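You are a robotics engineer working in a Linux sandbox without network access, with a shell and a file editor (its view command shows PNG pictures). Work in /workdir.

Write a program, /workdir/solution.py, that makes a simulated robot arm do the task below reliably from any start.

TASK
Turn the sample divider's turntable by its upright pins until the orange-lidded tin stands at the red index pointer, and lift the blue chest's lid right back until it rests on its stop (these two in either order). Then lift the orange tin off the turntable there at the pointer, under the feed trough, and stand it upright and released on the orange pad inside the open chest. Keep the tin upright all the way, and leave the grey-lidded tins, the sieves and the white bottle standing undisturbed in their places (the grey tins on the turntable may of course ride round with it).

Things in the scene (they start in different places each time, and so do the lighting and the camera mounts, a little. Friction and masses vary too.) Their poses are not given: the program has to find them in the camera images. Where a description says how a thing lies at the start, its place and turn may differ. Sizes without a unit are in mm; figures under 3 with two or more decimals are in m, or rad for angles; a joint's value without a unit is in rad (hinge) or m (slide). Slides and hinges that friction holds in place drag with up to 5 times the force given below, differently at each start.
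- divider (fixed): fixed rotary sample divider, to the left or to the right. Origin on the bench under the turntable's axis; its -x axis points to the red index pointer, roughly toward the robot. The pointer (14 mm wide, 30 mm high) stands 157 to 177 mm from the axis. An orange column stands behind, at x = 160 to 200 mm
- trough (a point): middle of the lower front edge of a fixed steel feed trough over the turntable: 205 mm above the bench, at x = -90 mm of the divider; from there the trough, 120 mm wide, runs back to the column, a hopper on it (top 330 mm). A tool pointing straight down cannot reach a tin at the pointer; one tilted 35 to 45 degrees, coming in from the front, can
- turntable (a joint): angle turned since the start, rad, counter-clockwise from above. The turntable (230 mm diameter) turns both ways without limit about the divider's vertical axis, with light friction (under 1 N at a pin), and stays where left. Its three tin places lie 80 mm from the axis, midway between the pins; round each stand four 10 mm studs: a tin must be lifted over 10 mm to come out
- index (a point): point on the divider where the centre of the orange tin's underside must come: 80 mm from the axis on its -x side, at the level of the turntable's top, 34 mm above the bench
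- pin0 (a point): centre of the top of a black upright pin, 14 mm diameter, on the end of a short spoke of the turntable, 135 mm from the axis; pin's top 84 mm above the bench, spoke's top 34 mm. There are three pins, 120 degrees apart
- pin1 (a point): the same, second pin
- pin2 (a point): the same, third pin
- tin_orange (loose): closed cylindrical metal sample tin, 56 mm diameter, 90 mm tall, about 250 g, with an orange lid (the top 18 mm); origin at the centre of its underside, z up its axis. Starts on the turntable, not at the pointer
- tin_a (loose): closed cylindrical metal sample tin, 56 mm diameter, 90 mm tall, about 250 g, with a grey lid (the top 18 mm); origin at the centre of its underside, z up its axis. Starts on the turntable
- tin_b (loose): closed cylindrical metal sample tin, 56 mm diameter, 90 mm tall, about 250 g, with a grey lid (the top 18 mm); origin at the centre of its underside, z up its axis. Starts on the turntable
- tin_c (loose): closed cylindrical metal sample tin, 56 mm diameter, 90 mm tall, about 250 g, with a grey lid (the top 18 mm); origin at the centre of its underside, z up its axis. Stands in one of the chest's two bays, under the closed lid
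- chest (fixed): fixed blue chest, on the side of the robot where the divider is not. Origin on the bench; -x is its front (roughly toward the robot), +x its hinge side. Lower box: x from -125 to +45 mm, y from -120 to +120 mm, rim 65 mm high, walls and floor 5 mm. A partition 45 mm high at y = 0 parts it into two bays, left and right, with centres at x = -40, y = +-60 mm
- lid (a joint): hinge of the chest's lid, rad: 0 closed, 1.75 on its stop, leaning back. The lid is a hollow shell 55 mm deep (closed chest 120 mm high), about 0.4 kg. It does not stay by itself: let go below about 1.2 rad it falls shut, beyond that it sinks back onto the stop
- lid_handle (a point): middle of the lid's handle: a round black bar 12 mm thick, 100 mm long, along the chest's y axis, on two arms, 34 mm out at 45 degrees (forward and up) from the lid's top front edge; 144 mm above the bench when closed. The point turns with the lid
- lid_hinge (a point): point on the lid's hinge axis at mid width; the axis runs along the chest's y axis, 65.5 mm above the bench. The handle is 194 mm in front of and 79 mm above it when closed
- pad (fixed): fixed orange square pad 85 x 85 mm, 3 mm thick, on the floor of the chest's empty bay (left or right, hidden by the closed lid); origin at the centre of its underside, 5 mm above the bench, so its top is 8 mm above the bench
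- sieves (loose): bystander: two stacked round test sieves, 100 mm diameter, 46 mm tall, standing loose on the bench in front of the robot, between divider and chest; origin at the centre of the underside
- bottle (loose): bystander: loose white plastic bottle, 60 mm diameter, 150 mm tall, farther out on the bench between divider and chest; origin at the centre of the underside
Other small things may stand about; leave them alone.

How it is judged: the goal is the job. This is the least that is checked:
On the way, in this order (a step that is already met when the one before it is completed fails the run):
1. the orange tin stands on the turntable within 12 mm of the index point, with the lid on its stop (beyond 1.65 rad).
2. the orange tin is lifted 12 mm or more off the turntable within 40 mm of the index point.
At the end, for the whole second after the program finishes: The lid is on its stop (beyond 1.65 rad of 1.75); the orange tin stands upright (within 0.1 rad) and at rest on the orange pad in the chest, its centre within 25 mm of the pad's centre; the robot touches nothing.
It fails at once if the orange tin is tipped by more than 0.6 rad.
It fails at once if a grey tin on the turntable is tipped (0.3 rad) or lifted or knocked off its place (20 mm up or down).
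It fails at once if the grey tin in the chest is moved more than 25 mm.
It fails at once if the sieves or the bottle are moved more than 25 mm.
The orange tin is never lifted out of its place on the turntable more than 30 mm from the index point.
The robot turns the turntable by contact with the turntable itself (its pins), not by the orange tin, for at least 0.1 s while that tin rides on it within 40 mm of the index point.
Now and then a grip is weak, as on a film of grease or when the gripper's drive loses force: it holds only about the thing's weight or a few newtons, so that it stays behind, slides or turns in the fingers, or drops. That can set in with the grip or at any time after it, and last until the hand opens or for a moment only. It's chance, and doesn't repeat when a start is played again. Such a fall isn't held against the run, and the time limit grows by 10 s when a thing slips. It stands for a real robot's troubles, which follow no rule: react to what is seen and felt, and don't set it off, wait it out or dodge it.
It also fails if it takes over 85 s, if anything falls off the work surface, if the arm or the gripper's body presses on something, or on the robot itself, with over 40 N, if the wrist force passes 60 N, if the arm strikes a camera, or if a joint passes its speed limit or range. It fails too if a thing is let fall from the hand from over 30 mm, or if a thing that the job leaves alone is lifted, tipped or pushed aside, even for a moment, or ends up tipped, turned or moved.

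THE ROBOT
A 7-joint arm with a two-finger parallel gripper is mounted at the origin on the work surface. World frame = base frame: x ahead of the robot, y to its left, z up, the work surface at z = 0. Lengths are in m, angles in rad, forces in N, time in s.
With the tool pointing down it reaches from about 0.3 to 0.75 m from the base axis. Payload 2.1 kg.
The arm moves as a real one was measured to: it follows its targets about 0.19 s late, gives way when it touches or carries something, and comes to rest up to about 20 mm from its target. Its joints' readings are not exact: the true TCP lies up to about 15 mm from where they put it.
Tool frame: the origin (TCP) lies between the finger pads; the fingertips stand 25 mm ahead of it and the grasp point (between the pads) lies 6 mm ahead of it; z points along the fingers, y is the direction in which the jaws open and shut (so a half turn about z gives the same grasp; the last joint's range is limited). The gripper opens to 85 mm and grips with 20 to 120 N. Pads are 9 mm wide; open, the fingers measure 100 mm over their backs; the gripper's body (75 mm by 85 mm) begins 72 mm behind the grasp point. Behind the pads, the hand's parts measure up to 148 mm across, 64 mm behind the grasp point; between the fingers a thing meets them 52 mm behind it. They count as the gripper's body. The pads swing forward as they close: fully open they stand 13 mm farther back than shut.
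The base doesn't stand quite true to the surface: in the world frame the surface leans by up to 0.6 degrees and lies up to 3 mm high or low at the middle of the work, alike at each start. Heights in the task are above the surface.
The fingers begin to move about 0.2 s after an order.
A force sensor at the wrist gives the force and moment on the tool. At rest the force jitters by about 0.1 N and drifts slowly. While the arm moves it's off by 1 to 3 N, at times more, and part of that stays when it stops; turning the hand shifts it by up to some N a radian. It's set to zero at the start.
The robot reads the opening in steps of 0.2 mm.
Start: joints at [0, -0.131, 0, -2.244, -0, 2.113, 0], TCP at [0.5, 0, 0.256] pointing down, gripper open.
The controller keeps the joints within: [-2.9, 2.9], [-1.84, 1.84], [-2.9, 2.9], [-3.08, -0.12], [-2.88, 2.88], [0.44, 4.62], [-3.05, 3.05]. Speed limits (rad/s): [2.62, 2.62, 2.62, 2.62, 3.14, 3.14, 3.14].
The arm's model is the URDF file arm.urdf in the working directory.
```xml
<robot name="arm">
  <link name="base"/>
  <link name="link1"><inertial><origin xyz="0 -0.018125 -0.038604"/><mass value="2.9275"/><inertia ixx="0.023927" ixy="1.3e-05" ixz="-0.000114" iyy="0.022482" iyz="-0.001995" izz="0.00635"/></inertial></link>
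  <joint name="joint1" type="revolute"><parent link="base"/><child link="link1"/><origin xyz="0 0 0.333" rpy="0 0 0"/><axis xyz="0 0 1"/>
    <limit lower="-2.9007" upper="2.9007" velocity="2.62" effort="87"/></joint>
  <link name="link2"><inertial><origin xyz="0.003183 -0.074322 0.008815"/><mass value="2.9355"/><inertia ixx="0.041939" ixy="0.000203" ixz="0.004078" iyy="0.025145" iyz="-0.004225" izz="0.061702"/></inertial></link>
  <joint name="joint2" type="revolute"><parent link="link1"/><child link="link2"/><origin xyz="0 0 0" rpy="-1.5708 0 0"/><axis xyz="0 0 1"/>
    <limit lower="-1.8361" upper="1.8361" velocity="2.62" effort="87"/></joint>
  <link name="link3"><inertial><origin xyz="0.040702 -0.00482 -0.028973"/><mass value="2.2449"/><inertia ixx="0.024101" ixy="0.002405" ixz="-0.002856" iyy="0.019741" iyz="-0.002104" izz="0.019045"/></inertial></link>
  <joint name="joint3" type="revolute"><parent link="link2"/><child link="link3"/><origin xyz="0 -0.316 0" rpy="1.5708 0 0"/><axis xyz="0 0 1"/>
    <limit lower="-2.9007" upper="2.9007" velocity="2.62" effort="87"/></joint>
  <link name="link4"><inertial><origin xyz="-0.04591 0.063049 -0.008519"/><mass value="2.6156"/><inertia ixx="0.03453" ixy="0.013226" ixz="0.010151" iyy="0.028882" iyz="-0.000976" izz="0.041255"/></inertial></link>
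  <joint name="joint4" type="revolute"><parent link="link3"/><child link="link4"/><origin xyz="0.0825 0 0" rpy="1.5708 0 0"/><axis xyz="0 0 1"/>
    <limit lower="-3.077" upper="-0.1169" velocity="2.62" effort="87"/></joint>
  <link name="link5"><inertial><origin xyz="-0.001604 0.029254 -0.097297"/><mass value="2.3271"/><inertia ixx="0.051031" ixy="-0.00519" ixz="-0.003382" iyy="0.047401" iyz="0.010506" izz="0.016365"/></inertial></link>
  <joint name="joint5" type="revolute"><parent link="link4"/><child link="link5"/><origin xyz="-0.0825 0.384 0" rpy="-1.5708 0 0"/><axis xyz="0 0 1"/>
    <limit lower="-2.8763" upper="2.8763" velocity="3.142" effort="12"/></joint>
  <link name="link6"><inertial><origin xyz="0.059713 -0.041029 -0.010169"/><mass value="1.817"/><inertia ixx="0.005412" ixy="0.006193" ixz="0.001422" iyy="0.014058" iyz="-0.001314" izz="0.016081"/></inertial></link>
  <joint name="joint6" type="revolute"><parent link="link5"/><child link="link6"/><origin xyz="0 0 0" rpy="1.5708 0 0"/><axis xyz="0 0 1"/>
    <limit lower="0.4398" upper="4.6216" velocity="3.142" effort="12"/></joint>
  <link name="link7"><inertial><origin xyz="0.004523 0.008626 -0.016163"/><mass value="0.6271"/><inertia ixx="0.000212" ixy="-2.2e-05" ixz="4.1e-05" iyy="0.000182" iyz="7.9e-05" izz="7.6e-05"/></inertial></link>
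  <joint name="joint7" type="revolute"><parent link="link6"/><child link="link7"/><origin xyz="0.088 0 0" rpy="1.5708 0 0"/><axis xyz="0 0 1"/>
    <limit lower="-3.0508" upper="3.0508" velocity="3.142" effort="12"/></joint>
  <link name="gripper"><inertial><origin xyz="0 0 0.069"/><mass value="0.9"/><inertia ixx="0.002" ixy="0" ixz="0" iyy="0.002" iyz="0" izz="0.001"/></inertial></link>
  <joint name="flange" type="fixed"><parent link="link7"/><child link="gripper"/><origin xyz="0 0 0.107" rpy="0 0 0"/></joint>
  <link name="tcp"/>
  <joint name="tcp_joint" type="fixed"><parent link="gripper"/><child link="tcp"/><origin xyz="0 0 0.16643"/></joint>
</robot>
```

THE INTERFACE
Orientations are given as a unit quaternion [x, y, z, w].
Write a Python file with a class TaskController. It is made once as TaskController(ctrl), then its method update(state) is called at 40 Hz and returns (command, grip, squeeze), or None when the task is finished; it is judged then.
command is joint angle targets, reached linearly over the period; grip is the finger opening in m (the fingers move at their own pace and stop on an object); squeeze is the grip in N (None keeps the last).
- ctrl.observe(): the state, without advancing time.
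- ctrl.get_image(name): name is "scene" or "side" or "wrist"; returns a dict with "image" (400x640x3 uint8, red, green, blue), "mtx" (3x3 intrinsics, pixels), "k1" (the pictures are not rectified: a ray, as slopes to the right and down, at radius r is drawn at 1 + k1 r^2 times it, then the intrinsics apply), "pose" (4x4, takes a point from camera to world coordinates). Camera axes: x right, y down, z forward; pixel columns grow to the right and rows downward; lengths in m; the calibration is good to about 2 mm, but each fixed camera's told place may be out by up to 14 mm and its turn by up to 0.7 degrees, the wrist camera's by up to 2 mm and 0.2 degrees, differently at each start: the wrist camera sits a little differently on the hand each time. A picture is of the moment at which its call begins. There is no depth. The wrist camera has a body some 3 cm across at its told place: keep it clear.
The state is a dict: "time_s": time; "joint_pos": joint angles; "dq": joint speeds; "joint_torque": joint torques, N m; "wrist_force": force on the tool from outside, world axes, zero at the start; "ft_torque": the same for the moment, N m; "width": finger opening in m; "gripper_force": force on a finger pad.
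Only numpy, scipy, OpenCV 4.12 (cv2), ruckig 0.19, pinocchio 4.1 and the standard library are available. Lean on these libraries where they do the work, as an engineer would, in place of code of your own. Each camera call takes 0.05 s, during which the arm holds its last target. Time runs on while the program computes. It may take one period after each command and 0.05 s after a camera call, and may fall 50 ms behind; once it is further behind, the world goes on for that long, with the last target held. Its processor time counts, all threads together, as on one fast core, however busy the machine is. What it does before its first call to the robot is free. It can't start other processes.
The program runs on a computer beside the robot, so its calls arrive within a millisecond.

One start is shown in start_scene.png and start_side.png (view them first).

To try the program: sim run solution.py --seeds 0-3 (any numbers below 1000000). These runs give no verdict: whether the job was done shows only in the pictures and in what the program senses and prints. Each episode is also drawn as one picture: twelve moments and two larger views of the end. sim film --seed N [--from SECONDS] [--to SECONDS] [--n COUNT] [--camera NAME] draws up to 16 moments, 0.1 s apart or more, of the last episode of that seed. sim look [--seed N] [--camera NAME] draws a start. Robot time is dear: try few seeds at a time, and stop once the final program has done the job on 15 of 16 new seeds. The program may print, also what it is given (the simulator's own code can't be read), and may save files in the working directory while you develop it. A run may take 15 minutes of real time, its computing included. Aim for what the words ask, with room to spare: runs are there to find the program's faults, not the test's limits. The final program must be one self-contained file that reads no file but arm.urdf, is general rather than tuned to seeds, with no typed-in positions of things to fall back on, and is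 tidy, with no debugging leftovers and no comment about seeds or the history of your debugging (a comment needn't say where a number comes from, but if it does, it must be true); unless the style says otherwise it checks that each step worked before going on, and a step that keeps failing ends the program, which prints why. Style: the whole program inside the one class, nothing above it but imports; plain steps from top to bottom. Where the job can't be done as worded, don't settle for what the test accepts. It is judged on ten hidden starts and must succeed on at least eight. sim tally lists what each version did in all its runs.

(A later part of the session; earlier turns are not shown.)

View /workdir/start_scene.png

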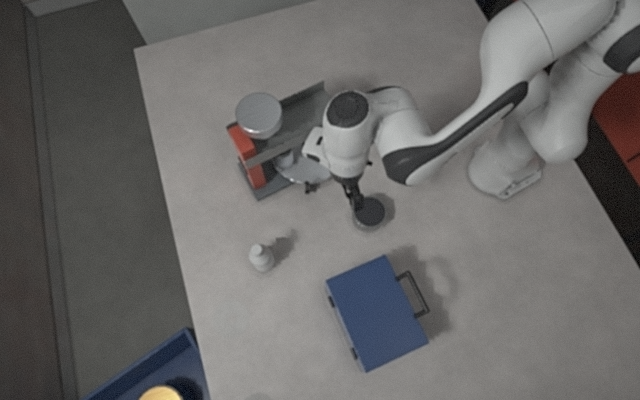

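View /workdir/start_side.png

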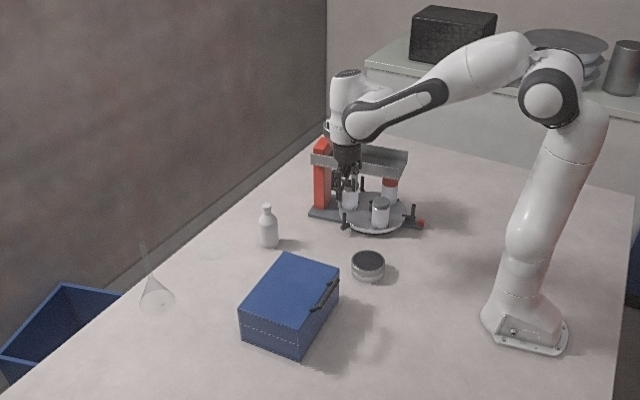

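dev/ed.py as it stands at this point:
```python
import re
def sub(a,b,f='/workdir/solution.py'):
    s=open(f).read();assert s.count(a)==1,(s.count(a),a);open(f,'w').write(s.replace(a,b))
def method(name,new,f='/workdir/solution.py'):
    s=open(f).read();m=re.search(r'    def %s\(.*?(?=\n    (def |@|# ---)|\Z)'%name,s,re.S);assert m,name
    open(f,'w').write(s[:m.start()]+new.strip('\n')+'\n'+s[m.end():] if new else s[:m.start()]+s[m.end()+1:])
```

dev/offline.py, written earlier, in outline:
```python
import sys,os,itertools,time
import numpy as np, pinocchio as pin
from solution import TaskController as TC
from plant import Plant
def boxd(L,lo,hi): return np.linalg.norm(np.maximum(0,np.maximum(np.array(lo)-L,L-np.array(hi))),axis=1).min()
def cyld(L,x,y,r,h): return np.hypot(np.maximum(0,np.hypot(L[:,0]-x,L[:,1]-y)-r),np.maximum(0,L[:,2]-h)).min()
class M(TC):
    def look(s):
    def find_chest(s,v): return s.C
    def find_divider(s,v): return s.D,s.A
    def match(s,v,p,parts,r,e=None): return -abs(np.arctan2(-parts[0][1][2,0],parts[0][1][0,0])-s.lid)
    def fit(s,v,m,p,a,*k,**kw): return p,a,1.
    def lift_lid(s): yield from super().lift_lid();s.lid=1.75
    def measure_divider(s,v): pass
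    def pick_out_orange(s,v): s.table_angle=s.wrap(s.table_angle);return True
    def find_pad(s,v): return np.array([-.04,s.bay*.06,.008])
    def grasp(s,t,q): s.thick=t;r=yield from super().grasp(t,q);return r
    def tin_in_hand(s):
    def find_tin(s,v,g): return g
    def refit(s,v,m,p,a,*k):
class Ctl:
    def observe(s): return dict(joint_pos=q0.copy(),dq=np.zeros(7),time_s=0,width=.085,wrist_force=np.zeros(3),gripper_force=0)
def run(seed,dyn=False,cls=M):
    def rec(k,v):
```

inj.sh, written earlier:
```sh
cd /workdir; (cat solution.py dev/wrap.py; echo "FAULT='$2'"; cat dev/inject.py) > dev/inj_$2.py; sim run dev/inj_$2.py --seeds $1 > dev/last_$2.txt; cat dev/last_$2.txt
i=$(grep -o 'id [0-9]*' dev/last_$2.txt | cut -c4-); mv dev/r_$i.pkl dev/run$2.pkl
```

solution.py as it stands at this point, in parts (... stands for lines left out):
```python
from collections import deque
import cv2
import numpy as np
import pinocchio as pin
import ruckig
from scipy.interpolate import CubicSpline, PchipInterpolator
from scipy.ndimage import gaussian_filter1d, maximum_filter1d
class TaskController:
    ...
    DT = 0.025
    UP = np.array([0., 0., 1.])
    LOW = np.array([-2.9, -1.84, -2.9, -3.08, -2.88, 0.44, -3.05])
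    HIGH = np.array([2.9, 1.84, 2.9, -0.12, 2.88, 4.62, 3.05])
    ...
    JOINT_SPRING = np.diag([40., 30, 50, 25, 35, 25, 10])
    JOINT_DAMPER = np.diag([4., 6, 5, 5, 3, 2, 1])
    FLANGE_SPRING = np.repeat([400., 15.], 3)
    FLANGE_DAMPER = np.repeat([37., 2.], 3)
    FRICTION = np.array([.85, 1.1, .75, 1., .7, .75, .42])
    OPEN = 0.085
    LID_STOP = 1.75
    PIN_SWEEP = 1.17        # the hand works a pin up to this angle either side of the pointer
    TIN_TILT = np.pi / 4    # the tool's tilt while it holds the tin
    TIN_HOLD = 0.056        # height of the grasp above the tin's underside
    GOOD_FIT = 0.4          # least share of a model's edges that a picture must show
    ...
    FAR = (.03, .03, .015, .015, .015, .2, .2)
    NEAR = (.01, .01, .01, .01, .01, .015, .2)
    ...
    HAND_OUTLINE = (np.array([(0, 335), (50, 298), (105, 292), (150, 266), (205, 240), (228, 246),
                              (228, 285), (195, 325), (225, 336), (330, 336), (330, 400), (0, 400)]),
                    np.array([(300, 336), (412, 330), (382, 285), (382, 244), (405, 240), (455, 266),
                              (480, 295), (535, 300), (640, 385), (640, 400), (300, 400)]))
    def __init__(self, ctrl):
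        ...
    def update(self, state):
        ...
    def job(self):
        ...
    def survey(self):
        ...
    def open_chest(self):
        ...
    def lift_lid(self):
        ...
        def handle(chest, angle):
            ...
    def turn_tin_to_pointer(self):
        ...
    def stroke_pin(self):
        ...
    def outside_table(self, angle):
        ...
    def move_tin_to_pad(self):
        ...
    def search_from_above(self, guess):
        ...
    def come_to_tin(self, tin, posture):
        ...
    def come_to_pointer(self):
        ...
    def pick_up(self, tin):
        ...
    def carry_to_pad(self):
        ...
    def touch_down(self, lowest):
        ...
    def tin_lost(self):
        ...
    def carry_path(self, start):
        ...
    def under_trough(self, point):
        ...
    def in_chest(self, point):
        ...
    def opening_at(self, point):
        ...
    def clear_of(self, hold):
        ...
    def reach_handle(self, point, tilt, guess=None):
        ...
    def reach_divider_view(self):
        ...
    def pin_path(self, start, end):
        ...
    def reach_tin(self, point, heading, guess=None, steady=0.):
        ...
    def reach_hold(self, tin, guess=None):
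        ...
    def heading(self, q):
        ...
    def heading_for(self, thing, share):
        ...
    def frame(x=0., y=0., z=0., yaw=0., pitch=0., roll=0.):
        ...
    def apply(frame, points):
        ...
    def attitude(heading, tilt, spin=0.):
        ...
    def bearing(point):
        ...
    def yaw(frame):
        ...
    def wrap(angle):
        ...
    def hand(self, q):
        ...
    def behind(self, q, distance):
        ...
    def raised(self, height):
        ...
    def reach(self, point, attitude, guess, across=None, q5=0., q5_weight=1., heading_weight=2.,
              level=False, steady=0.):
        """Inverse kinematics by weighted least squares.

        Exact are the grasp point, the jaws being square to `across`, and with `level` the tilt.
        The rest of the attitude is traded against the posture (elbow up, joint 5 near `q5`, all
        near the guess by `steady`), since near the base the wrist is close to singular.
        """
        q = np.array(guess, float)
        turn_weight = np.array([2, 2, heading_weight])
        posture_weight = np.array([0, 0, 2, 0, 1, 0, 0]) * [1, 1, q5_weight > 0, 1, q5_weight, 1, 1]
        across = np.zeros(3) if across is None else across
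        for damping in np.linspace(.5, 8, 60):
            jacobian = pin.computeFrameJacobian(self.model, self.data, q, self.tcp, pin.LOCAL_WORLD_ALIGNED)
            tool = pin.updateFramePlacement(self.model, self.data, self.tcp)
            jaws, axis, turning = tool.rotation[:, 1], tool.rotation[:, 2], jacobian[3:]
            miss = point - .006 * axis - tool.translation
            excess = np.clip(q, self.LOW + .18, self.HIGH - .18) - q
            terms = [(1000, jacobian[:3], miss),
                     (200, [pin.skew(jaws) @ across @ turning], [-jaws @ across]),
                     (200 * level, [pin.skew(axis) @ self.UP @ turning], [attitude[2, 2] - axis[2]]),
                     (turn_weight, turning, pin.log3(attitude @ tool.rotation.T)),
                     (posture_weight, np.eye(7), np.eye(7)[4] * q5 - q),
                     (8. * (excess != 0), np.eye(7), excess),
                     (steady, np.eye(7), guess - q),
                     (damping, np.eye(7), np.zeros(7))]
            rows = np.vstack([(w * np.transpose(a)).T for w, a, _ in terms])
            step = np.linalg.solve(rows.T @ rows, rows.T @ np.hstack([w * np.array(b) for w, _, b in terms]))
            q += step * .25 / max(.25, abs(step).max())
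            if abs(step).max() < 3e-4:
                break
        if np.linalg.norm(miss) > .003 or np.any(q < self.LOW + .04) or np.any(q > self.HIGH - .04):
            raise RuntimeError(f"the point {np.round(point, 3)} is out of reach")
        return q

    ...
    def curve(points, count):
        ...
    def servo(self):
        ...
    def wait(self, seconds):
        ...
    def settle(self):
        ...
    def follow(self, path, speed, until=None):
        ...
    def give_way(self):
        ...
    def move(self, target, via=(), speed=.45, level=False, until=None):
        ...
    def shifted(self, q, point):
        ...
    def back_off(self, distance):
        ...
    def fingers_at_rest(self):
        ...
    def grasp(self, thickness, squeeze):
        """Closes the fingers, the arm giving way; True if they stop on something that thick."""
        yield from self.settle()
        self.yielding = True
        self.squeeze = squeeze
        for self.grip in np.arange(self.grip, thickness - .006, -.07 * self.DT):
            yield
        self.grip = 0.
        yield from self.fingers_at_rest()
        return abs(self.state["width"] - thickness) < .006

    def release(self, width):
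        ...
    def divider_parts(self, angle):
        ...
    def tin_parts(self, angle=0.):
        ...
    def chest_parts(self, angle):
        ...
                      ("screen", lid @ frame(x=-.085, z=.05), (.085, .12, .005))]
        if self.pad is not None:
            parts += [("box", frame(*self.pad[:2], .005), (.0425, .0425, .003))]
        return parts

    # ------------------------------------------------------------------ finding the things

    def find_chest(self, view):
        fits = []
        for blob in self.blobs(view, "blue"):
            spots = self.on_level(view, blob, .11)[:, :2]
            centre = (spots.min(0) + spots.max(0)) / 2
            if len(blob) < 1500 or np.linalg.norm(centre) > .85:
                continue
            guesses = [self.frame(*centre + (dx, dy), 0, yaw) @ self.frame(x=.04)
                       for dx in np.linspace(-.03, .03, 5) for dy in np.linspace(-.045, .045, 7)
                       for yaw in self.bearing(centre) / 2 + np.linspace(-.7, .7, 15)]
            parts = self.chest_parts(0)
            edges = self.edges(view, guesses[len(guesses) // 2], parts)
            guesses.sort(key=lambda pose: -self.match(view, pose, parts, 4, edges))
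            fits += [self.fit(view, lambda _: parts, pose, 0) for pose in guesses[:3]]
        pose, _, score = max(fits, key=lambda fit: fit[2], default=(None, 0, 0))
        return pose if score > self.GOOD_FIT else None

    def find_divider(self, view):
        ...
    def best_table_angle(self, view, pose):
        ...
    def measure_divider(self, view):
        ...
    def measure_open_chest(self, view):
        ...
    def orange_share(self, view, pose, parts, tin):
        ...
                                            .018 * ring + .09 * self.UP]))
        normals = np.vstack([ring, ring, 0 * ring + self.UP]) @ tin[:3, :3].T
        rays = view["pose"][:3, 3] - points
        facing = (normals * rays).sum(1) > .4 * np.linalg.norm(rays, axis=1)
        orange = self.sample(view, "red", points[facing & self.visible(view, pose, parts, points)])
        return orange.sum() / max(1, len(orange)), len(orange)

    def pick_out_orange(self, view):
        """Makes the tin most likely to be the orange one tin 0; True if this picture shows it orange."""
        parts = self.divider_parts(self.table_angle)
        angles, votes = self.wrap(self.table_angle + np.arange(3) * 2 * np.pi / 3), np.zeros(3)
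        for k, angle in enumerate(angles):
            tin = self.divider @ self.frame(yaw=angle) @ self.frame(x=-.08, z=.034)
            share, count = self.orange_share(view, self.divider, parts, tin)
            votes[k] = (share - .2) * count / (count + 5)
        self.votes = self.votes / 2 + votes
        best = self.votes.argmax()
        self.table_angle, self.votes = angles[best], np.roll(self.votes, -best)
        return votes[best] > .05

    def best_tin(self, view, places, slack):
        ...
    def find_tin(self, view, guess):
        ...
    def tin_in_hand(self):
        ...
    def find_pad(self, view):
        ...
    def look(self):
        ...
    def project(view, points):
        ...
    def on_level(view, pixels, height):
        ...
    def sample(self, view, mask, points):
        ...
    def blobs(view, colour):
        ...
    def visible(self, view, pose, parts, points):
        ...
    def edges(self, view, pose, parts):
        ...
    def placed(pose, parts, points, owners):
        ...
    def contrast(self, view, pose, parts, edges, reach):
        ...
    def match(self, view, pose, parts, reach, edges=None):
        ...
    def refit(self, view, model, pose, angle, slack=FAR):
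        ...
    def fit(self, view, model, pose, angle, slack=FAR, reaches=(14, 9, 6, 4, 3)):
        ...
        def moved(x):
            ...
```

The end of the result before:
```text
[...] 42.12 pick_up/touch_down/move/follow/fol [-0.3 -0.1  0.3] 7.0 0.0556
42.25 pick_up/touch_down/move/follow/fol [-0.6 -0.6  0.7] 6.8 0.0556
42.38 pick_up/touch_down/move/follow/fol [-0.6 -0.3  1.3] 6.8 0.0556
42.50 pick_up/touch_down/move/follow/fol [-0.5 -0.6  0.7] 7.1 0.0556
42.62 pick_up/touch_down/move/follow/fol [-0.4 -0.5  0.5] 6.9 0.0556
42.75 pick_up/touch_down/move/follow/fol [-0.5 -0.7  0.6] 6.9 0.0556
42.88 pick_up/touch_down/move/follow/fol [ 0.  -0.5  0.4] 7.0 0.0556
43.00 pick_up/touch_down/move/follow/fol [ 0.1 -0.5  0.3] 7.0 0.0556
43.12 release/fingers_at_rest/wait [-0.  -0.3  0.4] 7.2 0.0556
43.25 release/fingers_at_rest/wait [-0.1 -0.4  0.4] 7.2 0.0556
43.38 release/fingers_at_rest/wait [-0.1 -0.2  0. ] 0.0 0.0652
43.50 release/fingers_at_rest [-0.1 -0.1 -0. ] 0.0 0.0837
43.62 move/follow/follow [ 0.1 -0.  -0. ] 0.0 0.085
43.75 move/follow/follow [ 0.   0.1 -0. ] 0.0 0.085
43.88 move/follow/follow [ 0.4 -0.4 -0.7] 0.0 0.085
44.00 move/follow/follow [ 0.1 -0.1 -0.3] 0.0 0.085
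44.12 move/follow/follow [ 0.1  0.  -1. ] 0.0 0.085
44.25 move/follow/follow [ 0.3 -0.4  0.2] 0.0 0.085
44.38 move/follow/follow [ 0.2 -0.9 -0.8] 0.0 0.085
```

```bash
cd /workdir; cat > dev/inject.py <<'E'


_Logged = TaskController
class TaskController(_Logged):
    _done=False;_blind=False
    def carry_to_pad(s):
        if s._done or FAULT=='lid': yield from super().carry_to_pad();return
        s._done=True
        if FAULT=='off':
            real=s.pad;s.pad=real+[.022,0,0];yield from super().carry_to_pad();s.pad=real;return
        path=[q for q in s.carry_path(s.goal) if s.hand(q)[0][1]<-.135]
        yield from s.follow(path,.2);p=s.hand(s.goal)[0];p[0]-=.02;print('INJECT bench',p)
        yield from s.move(s.reach_tin(np.r_[p[:2],.085],s.heading(s.goal),s.goal,1.),level=True,speed=.15)
        yield from s.touch_down(np.r_[p[:2],.05]);s._blind=True
    def find_tin(s,*a):
        if s._blind: s._blind=False;return None
        return super().find_tin(*a)
    def follow(s,path,speed,until=None):
        if FAULT=='lid' and not s._done and speed==.14: s._done=True;path=path[:8];print('INJECT lid')
        return (yield from super().follow(path,speed,until))
E
bash dev/inj.sh 9 bench; bash dev/inj.sh 4 off; bash dev/inj.sh 3 lid
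```

```text
seed 9: ran (66.72 s, 4.27 s of it while the program computed)
  peaks (forces smoothed over 0.04 s; joint_speed as a share of its limit): {'wrist_N': 9.47, 'joint_speed': 0.64}
  printed:
    id 1799219618953983077
    4.7 div [ 545.464 -299.717    5.097] moved 11 yaw 0.08 ang 0.634
    14.4 div [ 545.367 -300.379    4.672] moved 1 yaw 0.08 ang -0.014
    31.0 pad [581.117 231.911  16.673]
    34.7 div [ 552.561 -287.179   11.688] moved 17 yaw 0.10 ang -0.009
    37.8 tin [ 475.44  -294.441   41.887] rel [  0.683   0.993 -57.549] 0.65 gf 73
    39.0 tin [ 473.492 -293.882   61.81 ] rel [ -0.579   1.018 -55.924] 0.72 gf 74
    INJECT bench [ 0.41  -0.136  0.189]
    The tin is not on the pad yet: picking it up again.
    49.2 tin [ 416.309 -154.048   -7.518] rel [   5.011  -17.666 -337.571] 0.88 gf 0
    52.4 tin [ 410.006 -132.873    3.351] rel [  -7.203   22.04  -150.368] 0.75 gf 0
    55.1 tin [ 412.291 -133.106    6.548] rel [  1.714   0.917 -63.651] 0.71 gf 73
    56.3 tin [ 411.367 -131.27    24.826] rel [  2.079   1.04  -63.76 ] 0.74 gf 73
    60.4 tin [582.879 232.184 133.183] rel [  1.599   1.462 -63.263] 0.83 gf 74
    65.0 tin [583.873 234.359  13.255] rel [   2.837    2.968 -160.547] 0.79 gf 0
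    65.0 pad [579.004 233.053  16.892]
    Done: the orange tin stands on the pad in the open chest.
seed 9 drawn, picture: /workdir/pics/film_40_9.png
1 run
seed 4: ran (61.78 s, 4.62 s of it while the program computed)
  peaks (forces smoothed over 0.04 s; joint_speed as a share of its limit): {'wrist_N': 14.54, 'joint_speed': 0.63}
  printed:
    id 1799219718874185814
    4.7 div [537.647 360.209  -2.219] moved 42 yaw -0.18 ang 0.984
    15.1 div [536.195 360.63   -2.894] moved 2 yaw -0.17 ang 0.015
    31.8 pad [ 518.83  -242.402   17.997]
    35.0 div [546.659 357.274   7.866] moved 15 yaw -0.18 ang 0.014
    38.1 tin [470.583 370.265  37.381] rel [  0.223  -0.044 -58.483] 0.74 gf 73
    39.3 tin [469.208 370.367  55.527] rel [ -0.586   0.059 -58.534] 0.79 gf 73
    43.8 tin [ 540.426 -244.208  139.803] rel [ -0.425   0.529 -58.293] 0.73 gf 73
    48.6 tin [ 543.808 -245.556   13.458] rel [   1.147    1.507 -154.95 ] 0.75 gf 0
    48.6 pad [ 517.01  -241.955   16.628]
    The tin is not on the pad yet: picking it up again.
    49.8 tin [ 543.22  -245.223   11.922] rel [  -0.517    0.126 -163.024] 0.73 gf 0
    52.4 tin [ 542.907 -245.84    14.984] rel [ -0.447  -0.398 -63.645] 0.60 gf 74
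    53.6 tin [ 542.047 -245.834   33.445] rel [ -0.506  -0.165 -63.878] 0.73 gf 74
    55.3 tin [ 516.531 -242.252  133.342] rel [ -0.798  -0.243 -63.791] 0.75 gf 74
    60.0 tin [ 521.633 -241.205   11.362] rel [   2.643    1.691 -162.043] 0.76 gf 0
    60.0 pad [ 516.969 -240.485   16.476]
    Done: the orange tin stands on the pad in the open chest.
seed 4 drawn, picture: /workdir/pics/film_41_4.png
1 run
seed 3: ran (61.2 s, 4.9 s of it while the program computed)
  peaks (forces smoothed over 0.04 s; joint_speed as a share of its limit): {'wrist_N': 12.69, 'joint_speed': 0.64}
  printed:
    id 1799219820685300690
    5.4 div [ 525.672 -259.791    5.175] moved 11 yaw 0.01 ang -1.107
    15.3 div [ 525.239 -261.131    4.791] moved 1 yaw -0.00 ang 0.009
    INJECT lid
    41.9 pad [577.344 240.197  16.112]
    45.9 div [ 534.278 -248.822   12.187] moved 17 yaw 0.01 ang 0.009
    49.1 tin [ 456.544 -251.89    42.068] rel [  0.569  -0.127 -57.058] 0.80 gf 74
    50.3 tin [ 455.597 -251.935   60.828] rel [  0.309  -0.233 -57.265] 0.81 gf 74
    54.7 tin [578.514 239.245 137.737] rel [  0.291  -0.186 -57.466] 0.86 gf 74
    59.4 tin [579.956 242.914  14.096] rel [   2.024    1.846 -153.832] 0.82 gf 0
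    59.4 pad [577.099 243.457  17.445]
    Done: the orange tin stands on the pad in the open chest.
seed 3 drawn, picture: /workdir/pics/film_42_3.png
1 run
```

```bash
cd /workdir; cat > dev/e10.py <<'E'
from ed import *
sub("""        for self.grip in np.arange(self.grip, thickness - .006, -.07 * self.DT):
            yield
""","""        while self.grip > thickness - .006:
            self.grip -= .07 * self.DT
            yield
""")
sub("""        posture_weight = np.array([0, 0, 2, 0, 1, 0, 0]) * [1, 1, q5_weight > 0, 1, q5_weight, 1, 1]
""","""        posture_weight = np.array([0, 0, 2 if q5_weight else 0, 0, q5_weight, 0, 0])
""")
E
cd dev; python3 e10.py; cd ..; awk 'length>120' solution.py; sed -n 1,480p solution.py
```

```text
from collections import deque

import cv2
import numpy as np
import pinocchio as pin
import ruckig
from scipy.interpolate import CubicSpline, PchipInterpolator
from scipy.ndimage import gaussian_filter1d, maximum_filter1d


class TaskController:
    """Opens the chest, turns the orange tin to the pointer and stands it on the pad in the chest.

    Each step is a generator that yields once per control period. Things are found by fitting the
    edges of simple solids to wrist pictures, and are measured again close to each action because
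    the joint readings' error changes with the arm's posture.
    """

    DT = 0.025
    UP = np.array([0., 0., 1.])
    LOW = np.array([-2.9, -1.84, -2.9, -3.08, -2.88, 0.44, -3.05])
    HIGH = np.array([2.9, 1.84, 2.9, -0.12, 2.88, 4.62, 3.05])

    # The arm's own servo: springs and dampers at the joints and at the flange, and joint friction.
    JOINT_SPRING = np.diag([40., 30, 50, 25, 35, 25, 10])
    JOINT_DAMPER = np.diag([4., 6, 5, 5, 3, 2, 1])
    FLANGE_SPRING = np.repeat([400., 15.], 3)
    FLANGE_DAMPER = np.repeat([37., 2.], 3)
    FRICTION = np.array([.85, 1.1, .75, 1., .7, .75, .42])

    OPEN = 0.085
    LID_STOP = 1.75
    PIN_SWEEP = 1.17        # the hand works a pin up to this angle either side of the pointer
    TIN_TILT = np.pi / 4    # the tool's tilt while it holds the tin
    TIN_HOLD = 0.056        # height of the grasp above the tin's underside
    GOOD_FIT = 0.4          # least share of a model's edges that a picture must show

    # How far a guess may be out: three shifts, three turns, and the thing's own joint angle.
    FAR = (.03, .03, .015, .015, .015, .2, .2)
    NEAR = (.01, .01, .01, .01, .01, .015, .2)

    # Where the open hand's left and right halves show in the wrist picture, pixels.
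    HAND_OUTLINE = (np.array([(0, 335), (50, 298), (105, 292), (150, 266), (205, 240), (228, 246),
                              (228, 285), (195, 325), (225, 336), (330, 336), (330, 400), (0, 400)]),
                    np.array([(300, 336), (412, 330), (382, 285), (382, 244), (405, 240), (455, 266),
                              (480, 295), (535, 300), (640, 385), (640, 400), (300, 400)]))

    def __init__(self, ctrl):
        cv2.setNumThreads(1)
        self.model = pin.buildModelFromUrdf("arm.urdf")
        self.data = self.model.createData()
        self.tcp, self.flange = self.model.getFrameId("tcp"), self.model.getFrameId("gripper")
        self.ctrl = ctrl
        self.state = ctrl.observe()
        self.goal = np.array(self.state["joint_pos"])
        self.past_goals = deque([self.goal] * 5, maxlen=5)
        self.integral = np.zeros(7)
        self.yielding = False
        self.grip, self.squeeze = self.OPEN, 20.
        self.chest = self.divider = None    # their frames, as last measured
        self.table_angle = 0.               # of the orange tin from the pointer
        self.votes = np.zeros(3)            # for each tin in turn from that one: how orange its lid looked
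        self.side = 0.                      # +1 with the divider on the left, -1 on the right
        self.pad = None                     # the middle of its top, in the chest's frame
        self.steps = self.job()

    def update(self, state):
        self.state = state
        try:
            next(self.steps)
        except StopIteration:
            return None
        except RuntimeError as problem:
            print(f"Stopped at {state['time_s']:.1f} s: {problem}")
            return None
        return self.servo(), self.grip, self.squeeze

    # ------------------------------------------------------------------ the job

    def job(self):
        yield from self.survey()
        yield from self.turn_tin_to_pointer()
        yield from self.open_chest()
        yield from self.move_tin_to_pad()
        print("Done: the orange tin stands on the pad in the open chest.")

    def survey(self):
        """Finds the chest and the divider from high above."""
        for lean in (.14, .03, .25):
            yield from self.move(self.reach([.44, 0, .5], self.attitude(0, lean), self.goal))
            view = yield from self.look()
            self.chest = self.find_chest(view)
            if self.chest is not None:
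                self.side = -np.sign(self.chest[1, 3])
                self.divider, self.table_angle = self.find_divider(view)
                if self.divider is not None:
                    self.pick_out_orange(view)
                    return
        raise RuntimeError("the chest or the divider was not found")

    def open_chest(self):
        """Lifts the lid until it is seen on its stop, then finds the pad."""
        via = self.apply(self.divider, [-.175, -.06 * self.side, .3])
        for attempt in range(6):
            above = self.apply(self.chest, [-.03, -.04 * self.side, .34])
            yield from self.move(self.reach_handle(above, .15), via=[via])
            view = yield from self.look()
            shut, _, shut_score = self.refit(view, lambda _: self.chest_parts(0), self.chest, 0)
            opened, angle, open_score = self.refit(view, self.chest_parts, self.chest, self.LID_STOP)
            if open_score > max(shut_score, self.GOOD_FIT) and angle > 1.68:
                self.chest = opened
                self.pad = self.find_pad(view)
                return
            if shut_score > max(open_score, self.GOOD_FIT) and attempt < 5:
                self.chest = shut
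                yield from self.lift_lid()
            else:
                yield from self.wait(1.)
            via = self.raised(.33)
        raise RuntimeError("the lid is not seen on its stop")

    def lift_lid(self):
        """Takes the handle, measured again from close by, and swings it round the hinge to the stop."""
        def handle(chest, angle):
            return self.apply(chest @ self.frame(x=.045, z=.0655, pitch=angle), [-.194, 0, .079])

        self.grip = .05
        first = self.reach_handle(handle(self.chest, 0), .6)
        yield from self.move(self.shifted(first, self.behind(first, .06)))
        view = yield from self.look()
        near, _, score = self.refit(view, lambda _: self.chest_parts(0), self.chest, 0, self.NEAR)
        correction = (handle(near, 0) - handle(self.chest, 0)) * (score > self.GOOD_FIT)
        arc = [first]
        for share in np.linspace(0, 1, 20):
            point = handle(self.chest, share * self.LID_STOP) + (1 - share) * correction
            arc.append(self.reach_handle(point, .6 - .3 * share, arc[-1]))
        yield from self.move(arc[1], speed=.1)
        if (yield from self.grasp(.012, 30.)):
            yield from self.follow(arc[1:], speed=.14, until=lambda: self.state["width"] < .005)
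            yield from self.wait(.3)
        yield from self.release(.036)
        yield from self.back_off(.05)
        self.grip = self.OPEN

    def turn_tin_to_pointer(self):
        """Strokes the pins round until the orange tin is seen at the pointer."""
        via = [self.apply(self.divider, [-.185, -.03 * self.side, .32])]
        for attempt in range(7):
            yield from self.move(self.reach_divider_view(), via=via)
            view = yield from self.look()
            self.measure_divider(view)
            seen = self.pick_out_orange(view)
            if seen and abs(self.table_angle) < .075:
                return
            if attempt < 6:
                via = [self.outside_table((yield from self.stroke_pin()) / 2)]
        raise RuntimeError("the orange tin does not come to the pointer")

    def stroke_pin(self):
        """Takes the pin that brings tin 0 nearest to the pointer; returns where the hand left it."""
        pins = self.wrap(self.table_angle + np.pi / 3 * np.array([-1, 1, 3]))
        strokes = [(a, np.clip(a - self.table_angle, -self.PIN_SWEEP, self.PIN_SWEEP))
                   for a in pins[abs(pins) < self.PIN_SWEEP]]
        start, end = max(strokes, key=lambda s: abs(s[1] - s[0]) - .01 * abs(s[0]))
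        arc = self.pin_path(start, end)
        self.grip = .05
        yield from self.move(self.shifted(arc[0], self.behind(arc[0], .055)), [self.outside_table(start / 2)])
        yield from self.move(arc[0], speed=.1)
        if (yield from self.grasp(.014, 20.)):
            slipped = yield from self.follow(arc, speed=.13, until=lambda: self.state["width"] < .007)
            self.table_angle += end - start
            if not slipped and abs(self.table_angle) < .01:
                view = yield from self.look()
                _, rest, score = self.refit(view, self.divider_parts, self.divider, 0, self.NEAR)
                if score > self.GOOD_FIT and .02 < abs(rest) < .2:
                    yield from self.follow(self.pin_path(end, end - rest), speed=.04)
            yield from self.settle()
        yield from self.release(.045)
        yield from self.back_off(.055)
        self.grip = self.OPEN
        return end

    def outside_table(self, angle):
        return self.apply(self.divider @ self.frame(yaw=angle), [-.185, 0, .15])

    def move_tin_to_pad(self):
        """Carries the tin over, picking it up again from wherever a weak grip leaves it standing."""
        tin = yield from self.come_to_pointer()
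        for _ in range(4):
            if (yield from self.pick_up(tin)):
                yield from self.carry_to_pad()
            posture = self.goal
            below_hand = self.hand(posture)[0] - self.TIN_HOLD * self.UP
            yield from self.release(self.opening_at(below_hand))
            yield from self.move(self.shifted(self.goal, self.clear_of(self.goal)), speed=.15)
            view = yield from self.look()
            tin = self.find_tin(view, below_hand)
            if tin is not None and self.in_chest(tin):
                self.measure_open_chest(view)
                if np.all(abs(tin - self.apply(self.chest, self.pad)) < .015):
                    return
            print("The tin is not on the pad yet: picking it up again.")
            if tin is None:
                tin = yield from self.search_from_above(below_hand)
            tin = yield from self.come_to_tin(tin, posture)
        raise RuntimeError("the tin keeps slipping")

    def search_from_above(self, guess):
        above = np.r_[guess[:2], .33]
        upright = np.array([self.bearing(above), 0, 0, -2.2, 0, 2.3, 0])
        yield from self.move(self.reach(above, self.attitude(self.bearing(above), .05), upright))
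        tin = self.find_tin((yield from self.look()), guess)
        if tin is None:
            raise RuntimeError("the orange tin has dropped and is not seen standing upright")
        return tin

    def come_to_tin(self, tin, posture):
        """Lines the hand up with a tin that stayed behind or dropped; returns its place as seen from there."""
        self.grip = self.opening_at(tin)
        hold = self.reach_hold(tin, posture)
        yield from self.move(self.reach_tin(self.clear_of(hold), self.heading(hold), hold), speed=.25)
        tin = self.find_tin((yield from self.look()), tin)
        if tin is None:
            raise RuntimeError("the orange tin is not seen standing upright")
        return tin

    def come_to_pointer(self):
        """Runs the carry backwards with the hand empty, measuring both ends; returns the tin's place."""
        hold = self.reach_hold(self.apply(self.divider, [-.08, 0, .034]))
        path = self.carry_path(self.reach_tin(self.clear_of(hold), self.heading(hold), hold))
        yield from self.move(path[-1])
        self.measure_open_chest((yield from self.look()))
        yield from self.follow(path[::-1], speed=.35)
        view = yield from self.look()
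        self.measure_divider(view)
        if not self.pick_out_orange(view) or abs(self.table_angle) > .12:
            raise RuntimeError("the orange tin is no longer at the pointer")
        place = self.divider @ self.frame(yaw=self.table_angle) @ self.frame(x=-.08, z=.034)
        return self.fit(view, self.tin_parts, place, 0, [.003] * 7, (4, 3, 2))[0][:3, 3]

    def pick_up(self, tin):
        """Lifts the tin clear of the studs; if it slides in the fingers, sets it back and returns False."""
        hold = self.reach_hold(tin, self.goal)
        yield from self.move(hold, level=True, speed=.12)
        if not (yield from self.grasp(.056, 70.)):
            return False
        before = yield from self.tin_in_hand()
        self.yielding = False
        point = self.hand(hold)[0]
        yield from self.move(self.reach_tin(point + .02 * self.UP, self.heading(hold), hold, 1.), level=True, speed=.06)
        after = yield from self.tin_in_hand()
        if self.tin_lost():
            return False
        if np.linalg.norm(after - before) > .004 or self.state["gripper_force"] < self.squeeze / 2:
            yield from self.touch_down(point - .002 * self.UP)
            return False
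        return True

    def carry_to_pad(self):
        """Ends with the tin touching the pad, or where it has left the fingers."""
        if (yield from self.follow(self.carry_path(self.goal), speed=.22, until=self.tin_lost)):
            return
        pad = self.apply(self.chest, self.pad)
        point = pad - (yield from self.tin_in_hand())
        free = self.state["wrist_force"][2]
        above = self.reach_tin(point + .015 * self.UP, self.heading(self.goal), self.goal, 1.)
        if not (yield from self.move(above, level=True, speed=.13,
                                     until=lambda: self.tin_lost() or self.state["wrist_force"][2] - free > 8)):
            yield from self.touch_down(np.r_[point[:2], pad[2] + self.TIN_HOLD - .012])

    def touch_down(self, lowest):
        """Lowers the tin slowly until the wrist feels it standing."""
        yield from self.settle()
        free = self.state["wrist_force"][2]
        yield from self.move(self.reach_tin(lowest, self.heading(self.goal), self.goal, 1.), level=True, speed=.025,
                             until=lambda: self.state["wrist_force"][2] - free > 3.5)

    def tin_lost(self):
        return self.state["width"] < .045

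    def carry_path(self, start):
        """Out from under the trough or straight up, then round trough and open lid to above the pad."""
        point = self.hand(start)[0]
        end = self.apply(self.chest, self.pad) + .18 * self.UP
        corners = [self.apply(self.divider, [-.14, -.11 * self.side, .175]),
                   self.apply(self.chest, [-.06, .15 * self.side, .19])]
        corners = [corner for corner in corners if (point[1] - corner[1]) * self.side > .04]
        if point[2] > self.divider[2, 3] + .135:
            points = [point, *corners, end]
        elif self.under_trough(point):
            points = [point, self.apply(self.divider, [-.135, 0, .155]), *corners, end]
        else:
            points = [point, np.r_[point[:2], end[2] - .03], np.r_[point[:2], end[2]], *corners, end]
        headings = np.linspace(self.heading(start), self.heading_for(self.chest, .15), 30)
        path = [start]
        for point, heading in zip(self.curve(points, 30)[1:], headings[1:]):
            path.append(self.reach_tin(point, heading, path[-1], .5))
        return path

    def under_trough(self, point):
        x, y, _ = self.apply(np.linalg.inv(self.divider), point)
        return x > -.14 and abs(y) < .12

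    def in_chest(self, point):
        x, y, _ = self.apply(np.linalg.inv(self.chest), point)
        return abs(x + .04) < .085 and abs(y) < .12

    def opening_at(self, point):
        return .072 if self.in_chest(point) else self.OPEN

    def clear_of(self, hold):
        """Where the hand waits before it takes the tin in the posture `hold`, and after it lets go."""
        point = self.hand(hold)[0]
        if self.under_trough(point):
            return self.behind(hold, .085)
        return point + np.clip(.2 - point[2], 0, .095) * self.UP

    # ------------------------------------------------------------------ postures

    def reach_handle(self, point, tilt, guess=None):
        """Jaws across the lid's handle, the camera toward the middle of the bench."""
        attitude = self.attitude(self.yaw(self.chest), tilt, self.side * np.pi / 2)
        if guess is None:
            guess = np.array([self.bearing(point), 0, 0, -2.2, 0, 2.4, self.side * np.pi / 2])
        return self.reach(point, attitude, guess, across=self.chest[:3, 1])

    def reach_divider_view(self):
        """Looks in under the trough, the wrist turned as for the pins."""
        point = self.apply(self.divider, [-.175, 0, .165])
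        guess = np.array([self.bearing(point), .1, 0, -2.5, -1.8 * self.side, 2.8, 2.1 * self.side])
        heading = self.bearing(point) - .45 * self.side
        return self.reach(point, self.attitude(heading, .75), guess, self.UP, -1.8 * self.side, 1.5, 1.)

    def pin_path(self, start, end):
        """Holds a pin from start to end, the hand leaning outward, clear of trough and tins."""
        guess = np.array([self.bearing(self.divider[:3, 3]), .2, 0, -2.6, -1.4 * self.side, 3., 1.4 * self.side])
        path, lead_in = [], np.linspace(0, start, 4, endpoint=False)
        for angle in np.r_[lead_in, np.linspace(start, end, 14)]:
            point = self.apply(self.divider @ self.frame(yaw=angle), [-.135, 0, .070])
            skew = np.clip(self.yaw(self.divider) + .7 * angle - self.bearing(point), -1.7, 1.7)
            guess = self.reach(point, self.attitude(self.bearing(point) + skew, .5), guess, self.UP,
                               -1.4 * self.side - .4 * angle, 1.5, 1.)
            path.append(guess)
        return path[len(lead_in):]

    def reach_tin(self, point, heading, guess=None, steady=0.):
        """The tilt and the jaws' level are exact, so that a held tin stays upright; the heading gives."""
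        if guess is None:
            guess = np.array([self.bearing(point), .3, 0, -2.7, .8 * self.side, 3.8, -.3 * self.side])
        return self.reach(point, self.attitude(heading, self.TIN_TILT), guess, self.UP,
                          0., .2, 1.4, level=True, steady=steady)

    def reach_hold(self, tin, guess=None):
        """Holds the standing tin; out on the bench a little higher, to keep the fingertips over the sieves."""
        if self.under_trough(tin):
            return self.reach_tin(tin + self.TIN_HOLD * self.UP, self.heading_for(self.divider, .3), guess)
        heading = self.heading_for(self.chest, .15) if self.in_chest(tin) else self.heading(guess)
        return self.reach_tin(tin + (self.TIN_HOLD + .01) * self.UP, heading, guess, .3)

    def heading(self, q):
        return self.bearing(self.hand(q)[1][:, 2])

    def heading_for(self, thing, share):
        """A heading turned from the thing's own x axis toward the arm's direction to it."""
        return self.yaw(thing) + share * (self.bearing(thing[:3, 3]) - self.yaw(thing))

    # ------------------------------------------------------------------ kinematics

    @staticmethod
    def frame(x=0., y=0., z=0., yaw=0., pitch=0., roll=0.):
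        return pin.SE3(pin.rpy.rpyToMatrix(roll, pitch, yaw), np.array([x, y, z], float)).homogeneous

    @staticmethod
    def apply(frame, points):
        return np.asarray(points) @ frame[:3, :3].T + frame[:3, 3]

    @staticmethod
    def attitude(heading, tilt, spin=0.):
        """The tool pointing down, tilted toward the heading, and spun about its own axis."""
        return pin.rpy.rpyToMatrix(np.pi, -tilt, heading) @ pin.rpy.rpyToMatrix(0., 0., spin)

    @staticmethod
    def bearing(point):
        return np.arctan2(point[1], point[0])

    @staticmethod
    def yaw(frame):
        return np.arctan2(frame[1, 0], frame[0, 0])

    @staticmethod
    def wrap(angle):
        return (angle + np.pi) % (2 * np.pi) - np.pi

    def hand(self, q):
        """The grasp point and the tool's attitude."""
        pin.framesForwardKinematics(self.model, self.data, q)
        tool = self.data.oMf[self.tcp]
        return tool.translation + .006 * tool.rotation[:, 2], tool.rotation.copy()

    def behind(self, q, distance):
        point, attitude = self.hand(q)
        return point - distance * attitude[:, 2]

    def raised(self, height):
        point = self.hand(self.goal)[0]
        return np.r_[point[:2], max(point[2], height)]

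    def reach(self, point, attitude, guess, across=None, q5=0., q5_weight=1., heading_weight=2.,
              level=False, steady=0.):
        """Inverse kinematics by weighted least squares.

        Exact are the grasp point, the jaws being square to `across`, and with `level` the tilt.
        The rest of the attitude is traded against the posture (elbow up, joint 5 near `q5`, all
        near the guess by `steady`), since near the base the wrist is close to singular.
        """
        q = np.array(guess, float)
        turn_weight = np.array([2, 2, heading_weight])
        posture_weight = np.array([0, 0, 2 if q5_weight else 0, 0, q5_weight, 0, 0])
        across = np.zeros(3) if across is None else across
        for damping in np.linspace(.5, 8, 60):
            jacobian = pin.computeFrameJacobian(self.model, self.data, q, self.tcp, pin.LOCAL_WORLD_ALIGNED)
            tool = pin.updateFramePlacement(self.model, self.data, self.tcp)
            jaws, axis, turning = tool.rotation[:, 1], tool.rotation[:, 2], jacobian[3:]
            miss = point - .006 * axis - tool.translation
            excess = np.clip(q, self.LOW + .18, self.HIGH - .18) - q
            terms = [(1000, jacobian[:3], miss),
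                     (200, [pin.skew(jaws) @ across @ turning], [-jaws @ across]),
                     (200 * level, [pin.skew(axis) @ self.UP @ turning], [attitude[2, 2] - axis[2]]),
                     (turn_weight, turning, pin.log3(attitude @ tool.rotation.T)),
                     (posture_weight, np.eye(7), np.eye(7)[4] * q5 - q),
                     (8. * (excess != 0), np.eye(7), excess),
                     (steady, np.eye(7), guess - q),
                     (damping, np.eye(7), np.zeros(7))]
            rows = np.vstack([(w * np.transpose(a)).T for w, a, _ in terms])
            step = np.linalg.solve(rows.T @ rows, rows.T @ np.hstack([w * np.array(b) for w, _, b in terms]))
            q += step * .25 / max(.25, abs(step).max())
            if abs(step).max() < 3e-4:
                break
        if np.linalg.norm(miss) > .003 or np.any(q < self.LOW + .04) or np.any(q > self.HIGH - .04):
            raise RuntimeError(f"the point {np.round(point, 3)} is out of reach")
        return q

    @staticmethod
    def curve(points, count):
        """Evenly spaced points on a smooth curve through the given ones."""
        points = np.array(points)
        lengths = np.r_[0, np.cumsum(np.linalg.norm(np.diff(points, axis=0), axis=1))]
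        keep = np.r_[np.diff(lengths) > 1e-3, True]
        if keep.sum() < 2:
            return np.linspace(points[0], points[-1], count)
        return PchipInterpolator(lengths[keep], points[keep])(np.linspace(lengths[keep][0], lengths[-1], count))

    # ------------------------------------------------------------------ motion

    def servo(self):
        """Joint targets that make the soft, late arm follow self.goal, four periods behind it."""
        past = self.past_goals
        past.append(self.goal)
        speed = (past[-1] - past[-2]) / self.DT
        acceleration = np.clip((past[-1] - 2 * past[-2] + past[-3]) / self.DT ** 2, -6, 6)
        error = past[0] - self.state["joint_pos"]
        speed_error = (past[1] - past[0]) / self.DT - self.state["dq"]
        jacobian = pin.computeFrameJacobian(self.model, self.data, self.goal, self.flange, pin.LOCAL_WORLD_ALIGNED)
        spring = self.JOINT_SPRING + jacobian.T * self.FLANGE_SPRING @ jacobian
        damper = self.JOINT_DAMPER + jacobian.T * self.FLANGE_DAMPER @ jacobian
        if not self.yielding:
            self.integral = np.clip(self.integral + 2.5 * self.DT * spring @ error, -5, 5)
        gravity = pin.computeGeneralizedGravity(self.model, self.data, self.goal).copy()
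        torque = (pin.rnea(self.model, self.data, self.goal, speed, acceleration) - .96 * gravity + damper @ speed
                  + .75 * self.FRICTION * np.tanh(speed / .02 + error / .003) + self.integral)
        command = self.goal + .8 * error + .05 * speed_error + np.linalg.solve(spring, torque)
        return np.clip(command, self.LOW, self.HIGH)

    def wait(self, seconds):
        for _ in range(round(seconds / self.DT)):
            yield

    def settle(self):
        yield from self.wait(.15)
        for _ in range(24):
```

```bash
cd /workdir; cat > dev/e11.py <<'E'
from ed import *
s=open('/workdir/solution.py').read()
a,b,c=s.index("    def open_chest(self)"),s.index("    def turn_tin_to_pointer(self)"),s.index("    def move_tin_to_pad(self)")
s=s[:a]+s[b:c]+s[a:b]+s[c:]
a,b,c=s.index("    def search_from_above("),s.index("    def come_to_pointer("),s.index("    def tin_lost(")
s=s[:a]+s[b:c]+s[a:b]+s[c:]
open('/workdir/solution.py','w').write(s)
sub("Opens the chest, turns the orange tin to the pointer and stands it on the pad in the chest.","Turns the orange tin to the pointer, opens the chest and stands the tin on the pad inside.")
sub("""        self.integral = np.zeros(7)
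        self.yielding = False
""","""        self.integral = np.zeros(7)         # joint torques that take out the lasting error
        self.yielding = False               # while set, the integral rests and the arm gives way
""")
sub("""                via = [self.outside_table((yield from self.stroke_pin()) / 2)]
""","""                left_at = yield from self.stroke_pin()
                via = [self.outside_table(left_at / 2)]
""")
sub("""            if not slipped and abs(self.table_angle) < .01:
""","""            if not slipped and abs(self.table_angle) < .01:     # the last stroke: trim it by eye
""")
sub("""    def outside_table(self, angle):
""",'''    def outside_table(self, angle):
        """A point to pass through, above the pins and outside the tins."""
''')
sub("""    def search_from_above(self, guess):
""",'''    def search_from_above(self, guess):
        """Looks straight down for a dropped tin."""
''')
sub("""    def find_chest(self, view):
""",'''    def find_chest(self, view):
        """Tries each large blue patch within reach as the shut chest."""
''')
sub("""    def pick_out_orange(self, view):""","""    def pick_out_orange(self, view):""")
E
cd dev; python3 e11.py; cd ..; export OMP_NUM_THREADS=1; python3 dev/offline.py 40 | head -3; python3 - <<'E'
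import sys;sys.path.insert(0,'dev')
from offline import *
c=TC(Ctl());print(sum(1 for _ in c.move(c.goal,via=[c.raised(.1)])),sum(1 for _ in c.move(c.goal)),c.goal)
E
sim run solution.py --seeds 100-107
```

```text
time [40.45 49.29 61.45]
-v median -1.678
     21 -1.771 18.9 open_chest/move/follow [ 0.52 -0.2  -0.22  0.64  0.15  0.2  -0.69  1.  ]
6 6 [ 0.   -0.13 -0.   -2.24 -0.    2.11 -0.  ]
seed 100: ran (51.77 s, 4.14 s of it while the program computed)
  peaks (forces smoothed over 0.04 s; joint_speed as a share of its limit): {'wrist_N': 12.58, 'joint_speed': 0.65}
  printed:
    Done: the orange tin stands on the pad in the open chest.
seed 101: ran (52.51 s, 4.73 s of it while the program computed)
  peaks (forces smoothed over 0.04 s; joint_speed as a share of its limit): {'wrist_N': 13.17, 'joint_speed': 0.64}
  printed:
    Done: the orange tin stands on the pad in the open chest.
seed 102: ran (52.15 s, 3.95 s of it while the program computed)
  peaks (forces smoothed over 0.04 s; joint_speed as a share of its limit): {'wrist_N': 13.33, 'joint_speed': 0.64}
  printed:
    Done: the orange tin stands on the pad in the open chest.
seed 103: ran (54.13 s, 4.16 s of it while the program computed)
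  peaks (forces smoothed over 0.04 s; joint_speed as a share of its limit): {'wrist_N': 9.66, 'joint_speed': 0.64}
  printed:
    Done: the orange tin stands on the pad in the open chest.
seed 104: ran (49.83 s, 4.63 s of it while the program computed)
  peaks (forces smoothed over 0.04 s; joint_speed as a share of its limit): {'wrist_N': 10.38, 'joint_speed': 0.63}
  printed:
    Done: the orange tin stands on the pad in the open chest.
seed 105: ran (76.37 s, 4.64 s of it while the program computed)
  peaks (forces smoothed over 0.04 s; joint_speed as a share of its limit): {'wrist_N': 13.14, 'joint_speed': 0.64}
  printed:
    The tin is not on the pad yet: picking it up again.
    The tin is not on the pad yet: picking it up again.
    Done: the orange tin stands on the pad in the open chest.
seed 106: ran (52.75 s, 4.33 s of it while the program computed)
  peaks (forces smoothed over 0.04 s; joint_speed as a share of its limit): {'wrist_N': 12.0, 'joint_speed': 0.57}
  printed:
    Done: the orange tin stands on the pad in the open chest.
seed 107: ran (51.51 s, 4.28 s of it while the program computed)
  peaks (forces smoothed over 0.04 s; joint_speed as a share of its limit): {'wrist_N': 12.31, 'joint_speed': 0.55}
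  printed:
    Done: the orange tin stands on the pad in the open chest.
seed 100 drawn, picture: /workdir/pics/film_50_100.png
seed 101 drawn, picture: /workdir/pics/film_50_101.png
seed 102 drawn, picture: /workdir/pics/film_50_102.png
seed 103 drawn, picture: /workdir/pics/film_50_103.png
seed 104 drawn, picture: /workdir/pics/film_50_104.png
seed 105 drawn, picture: /workdir/pics/film_50_105.png
seed 106 drawn, picture: /workdir/pics/film_50_106.png
seed 107 drawn, picture: /workdir/pics/film_50_107.png
8 run
```

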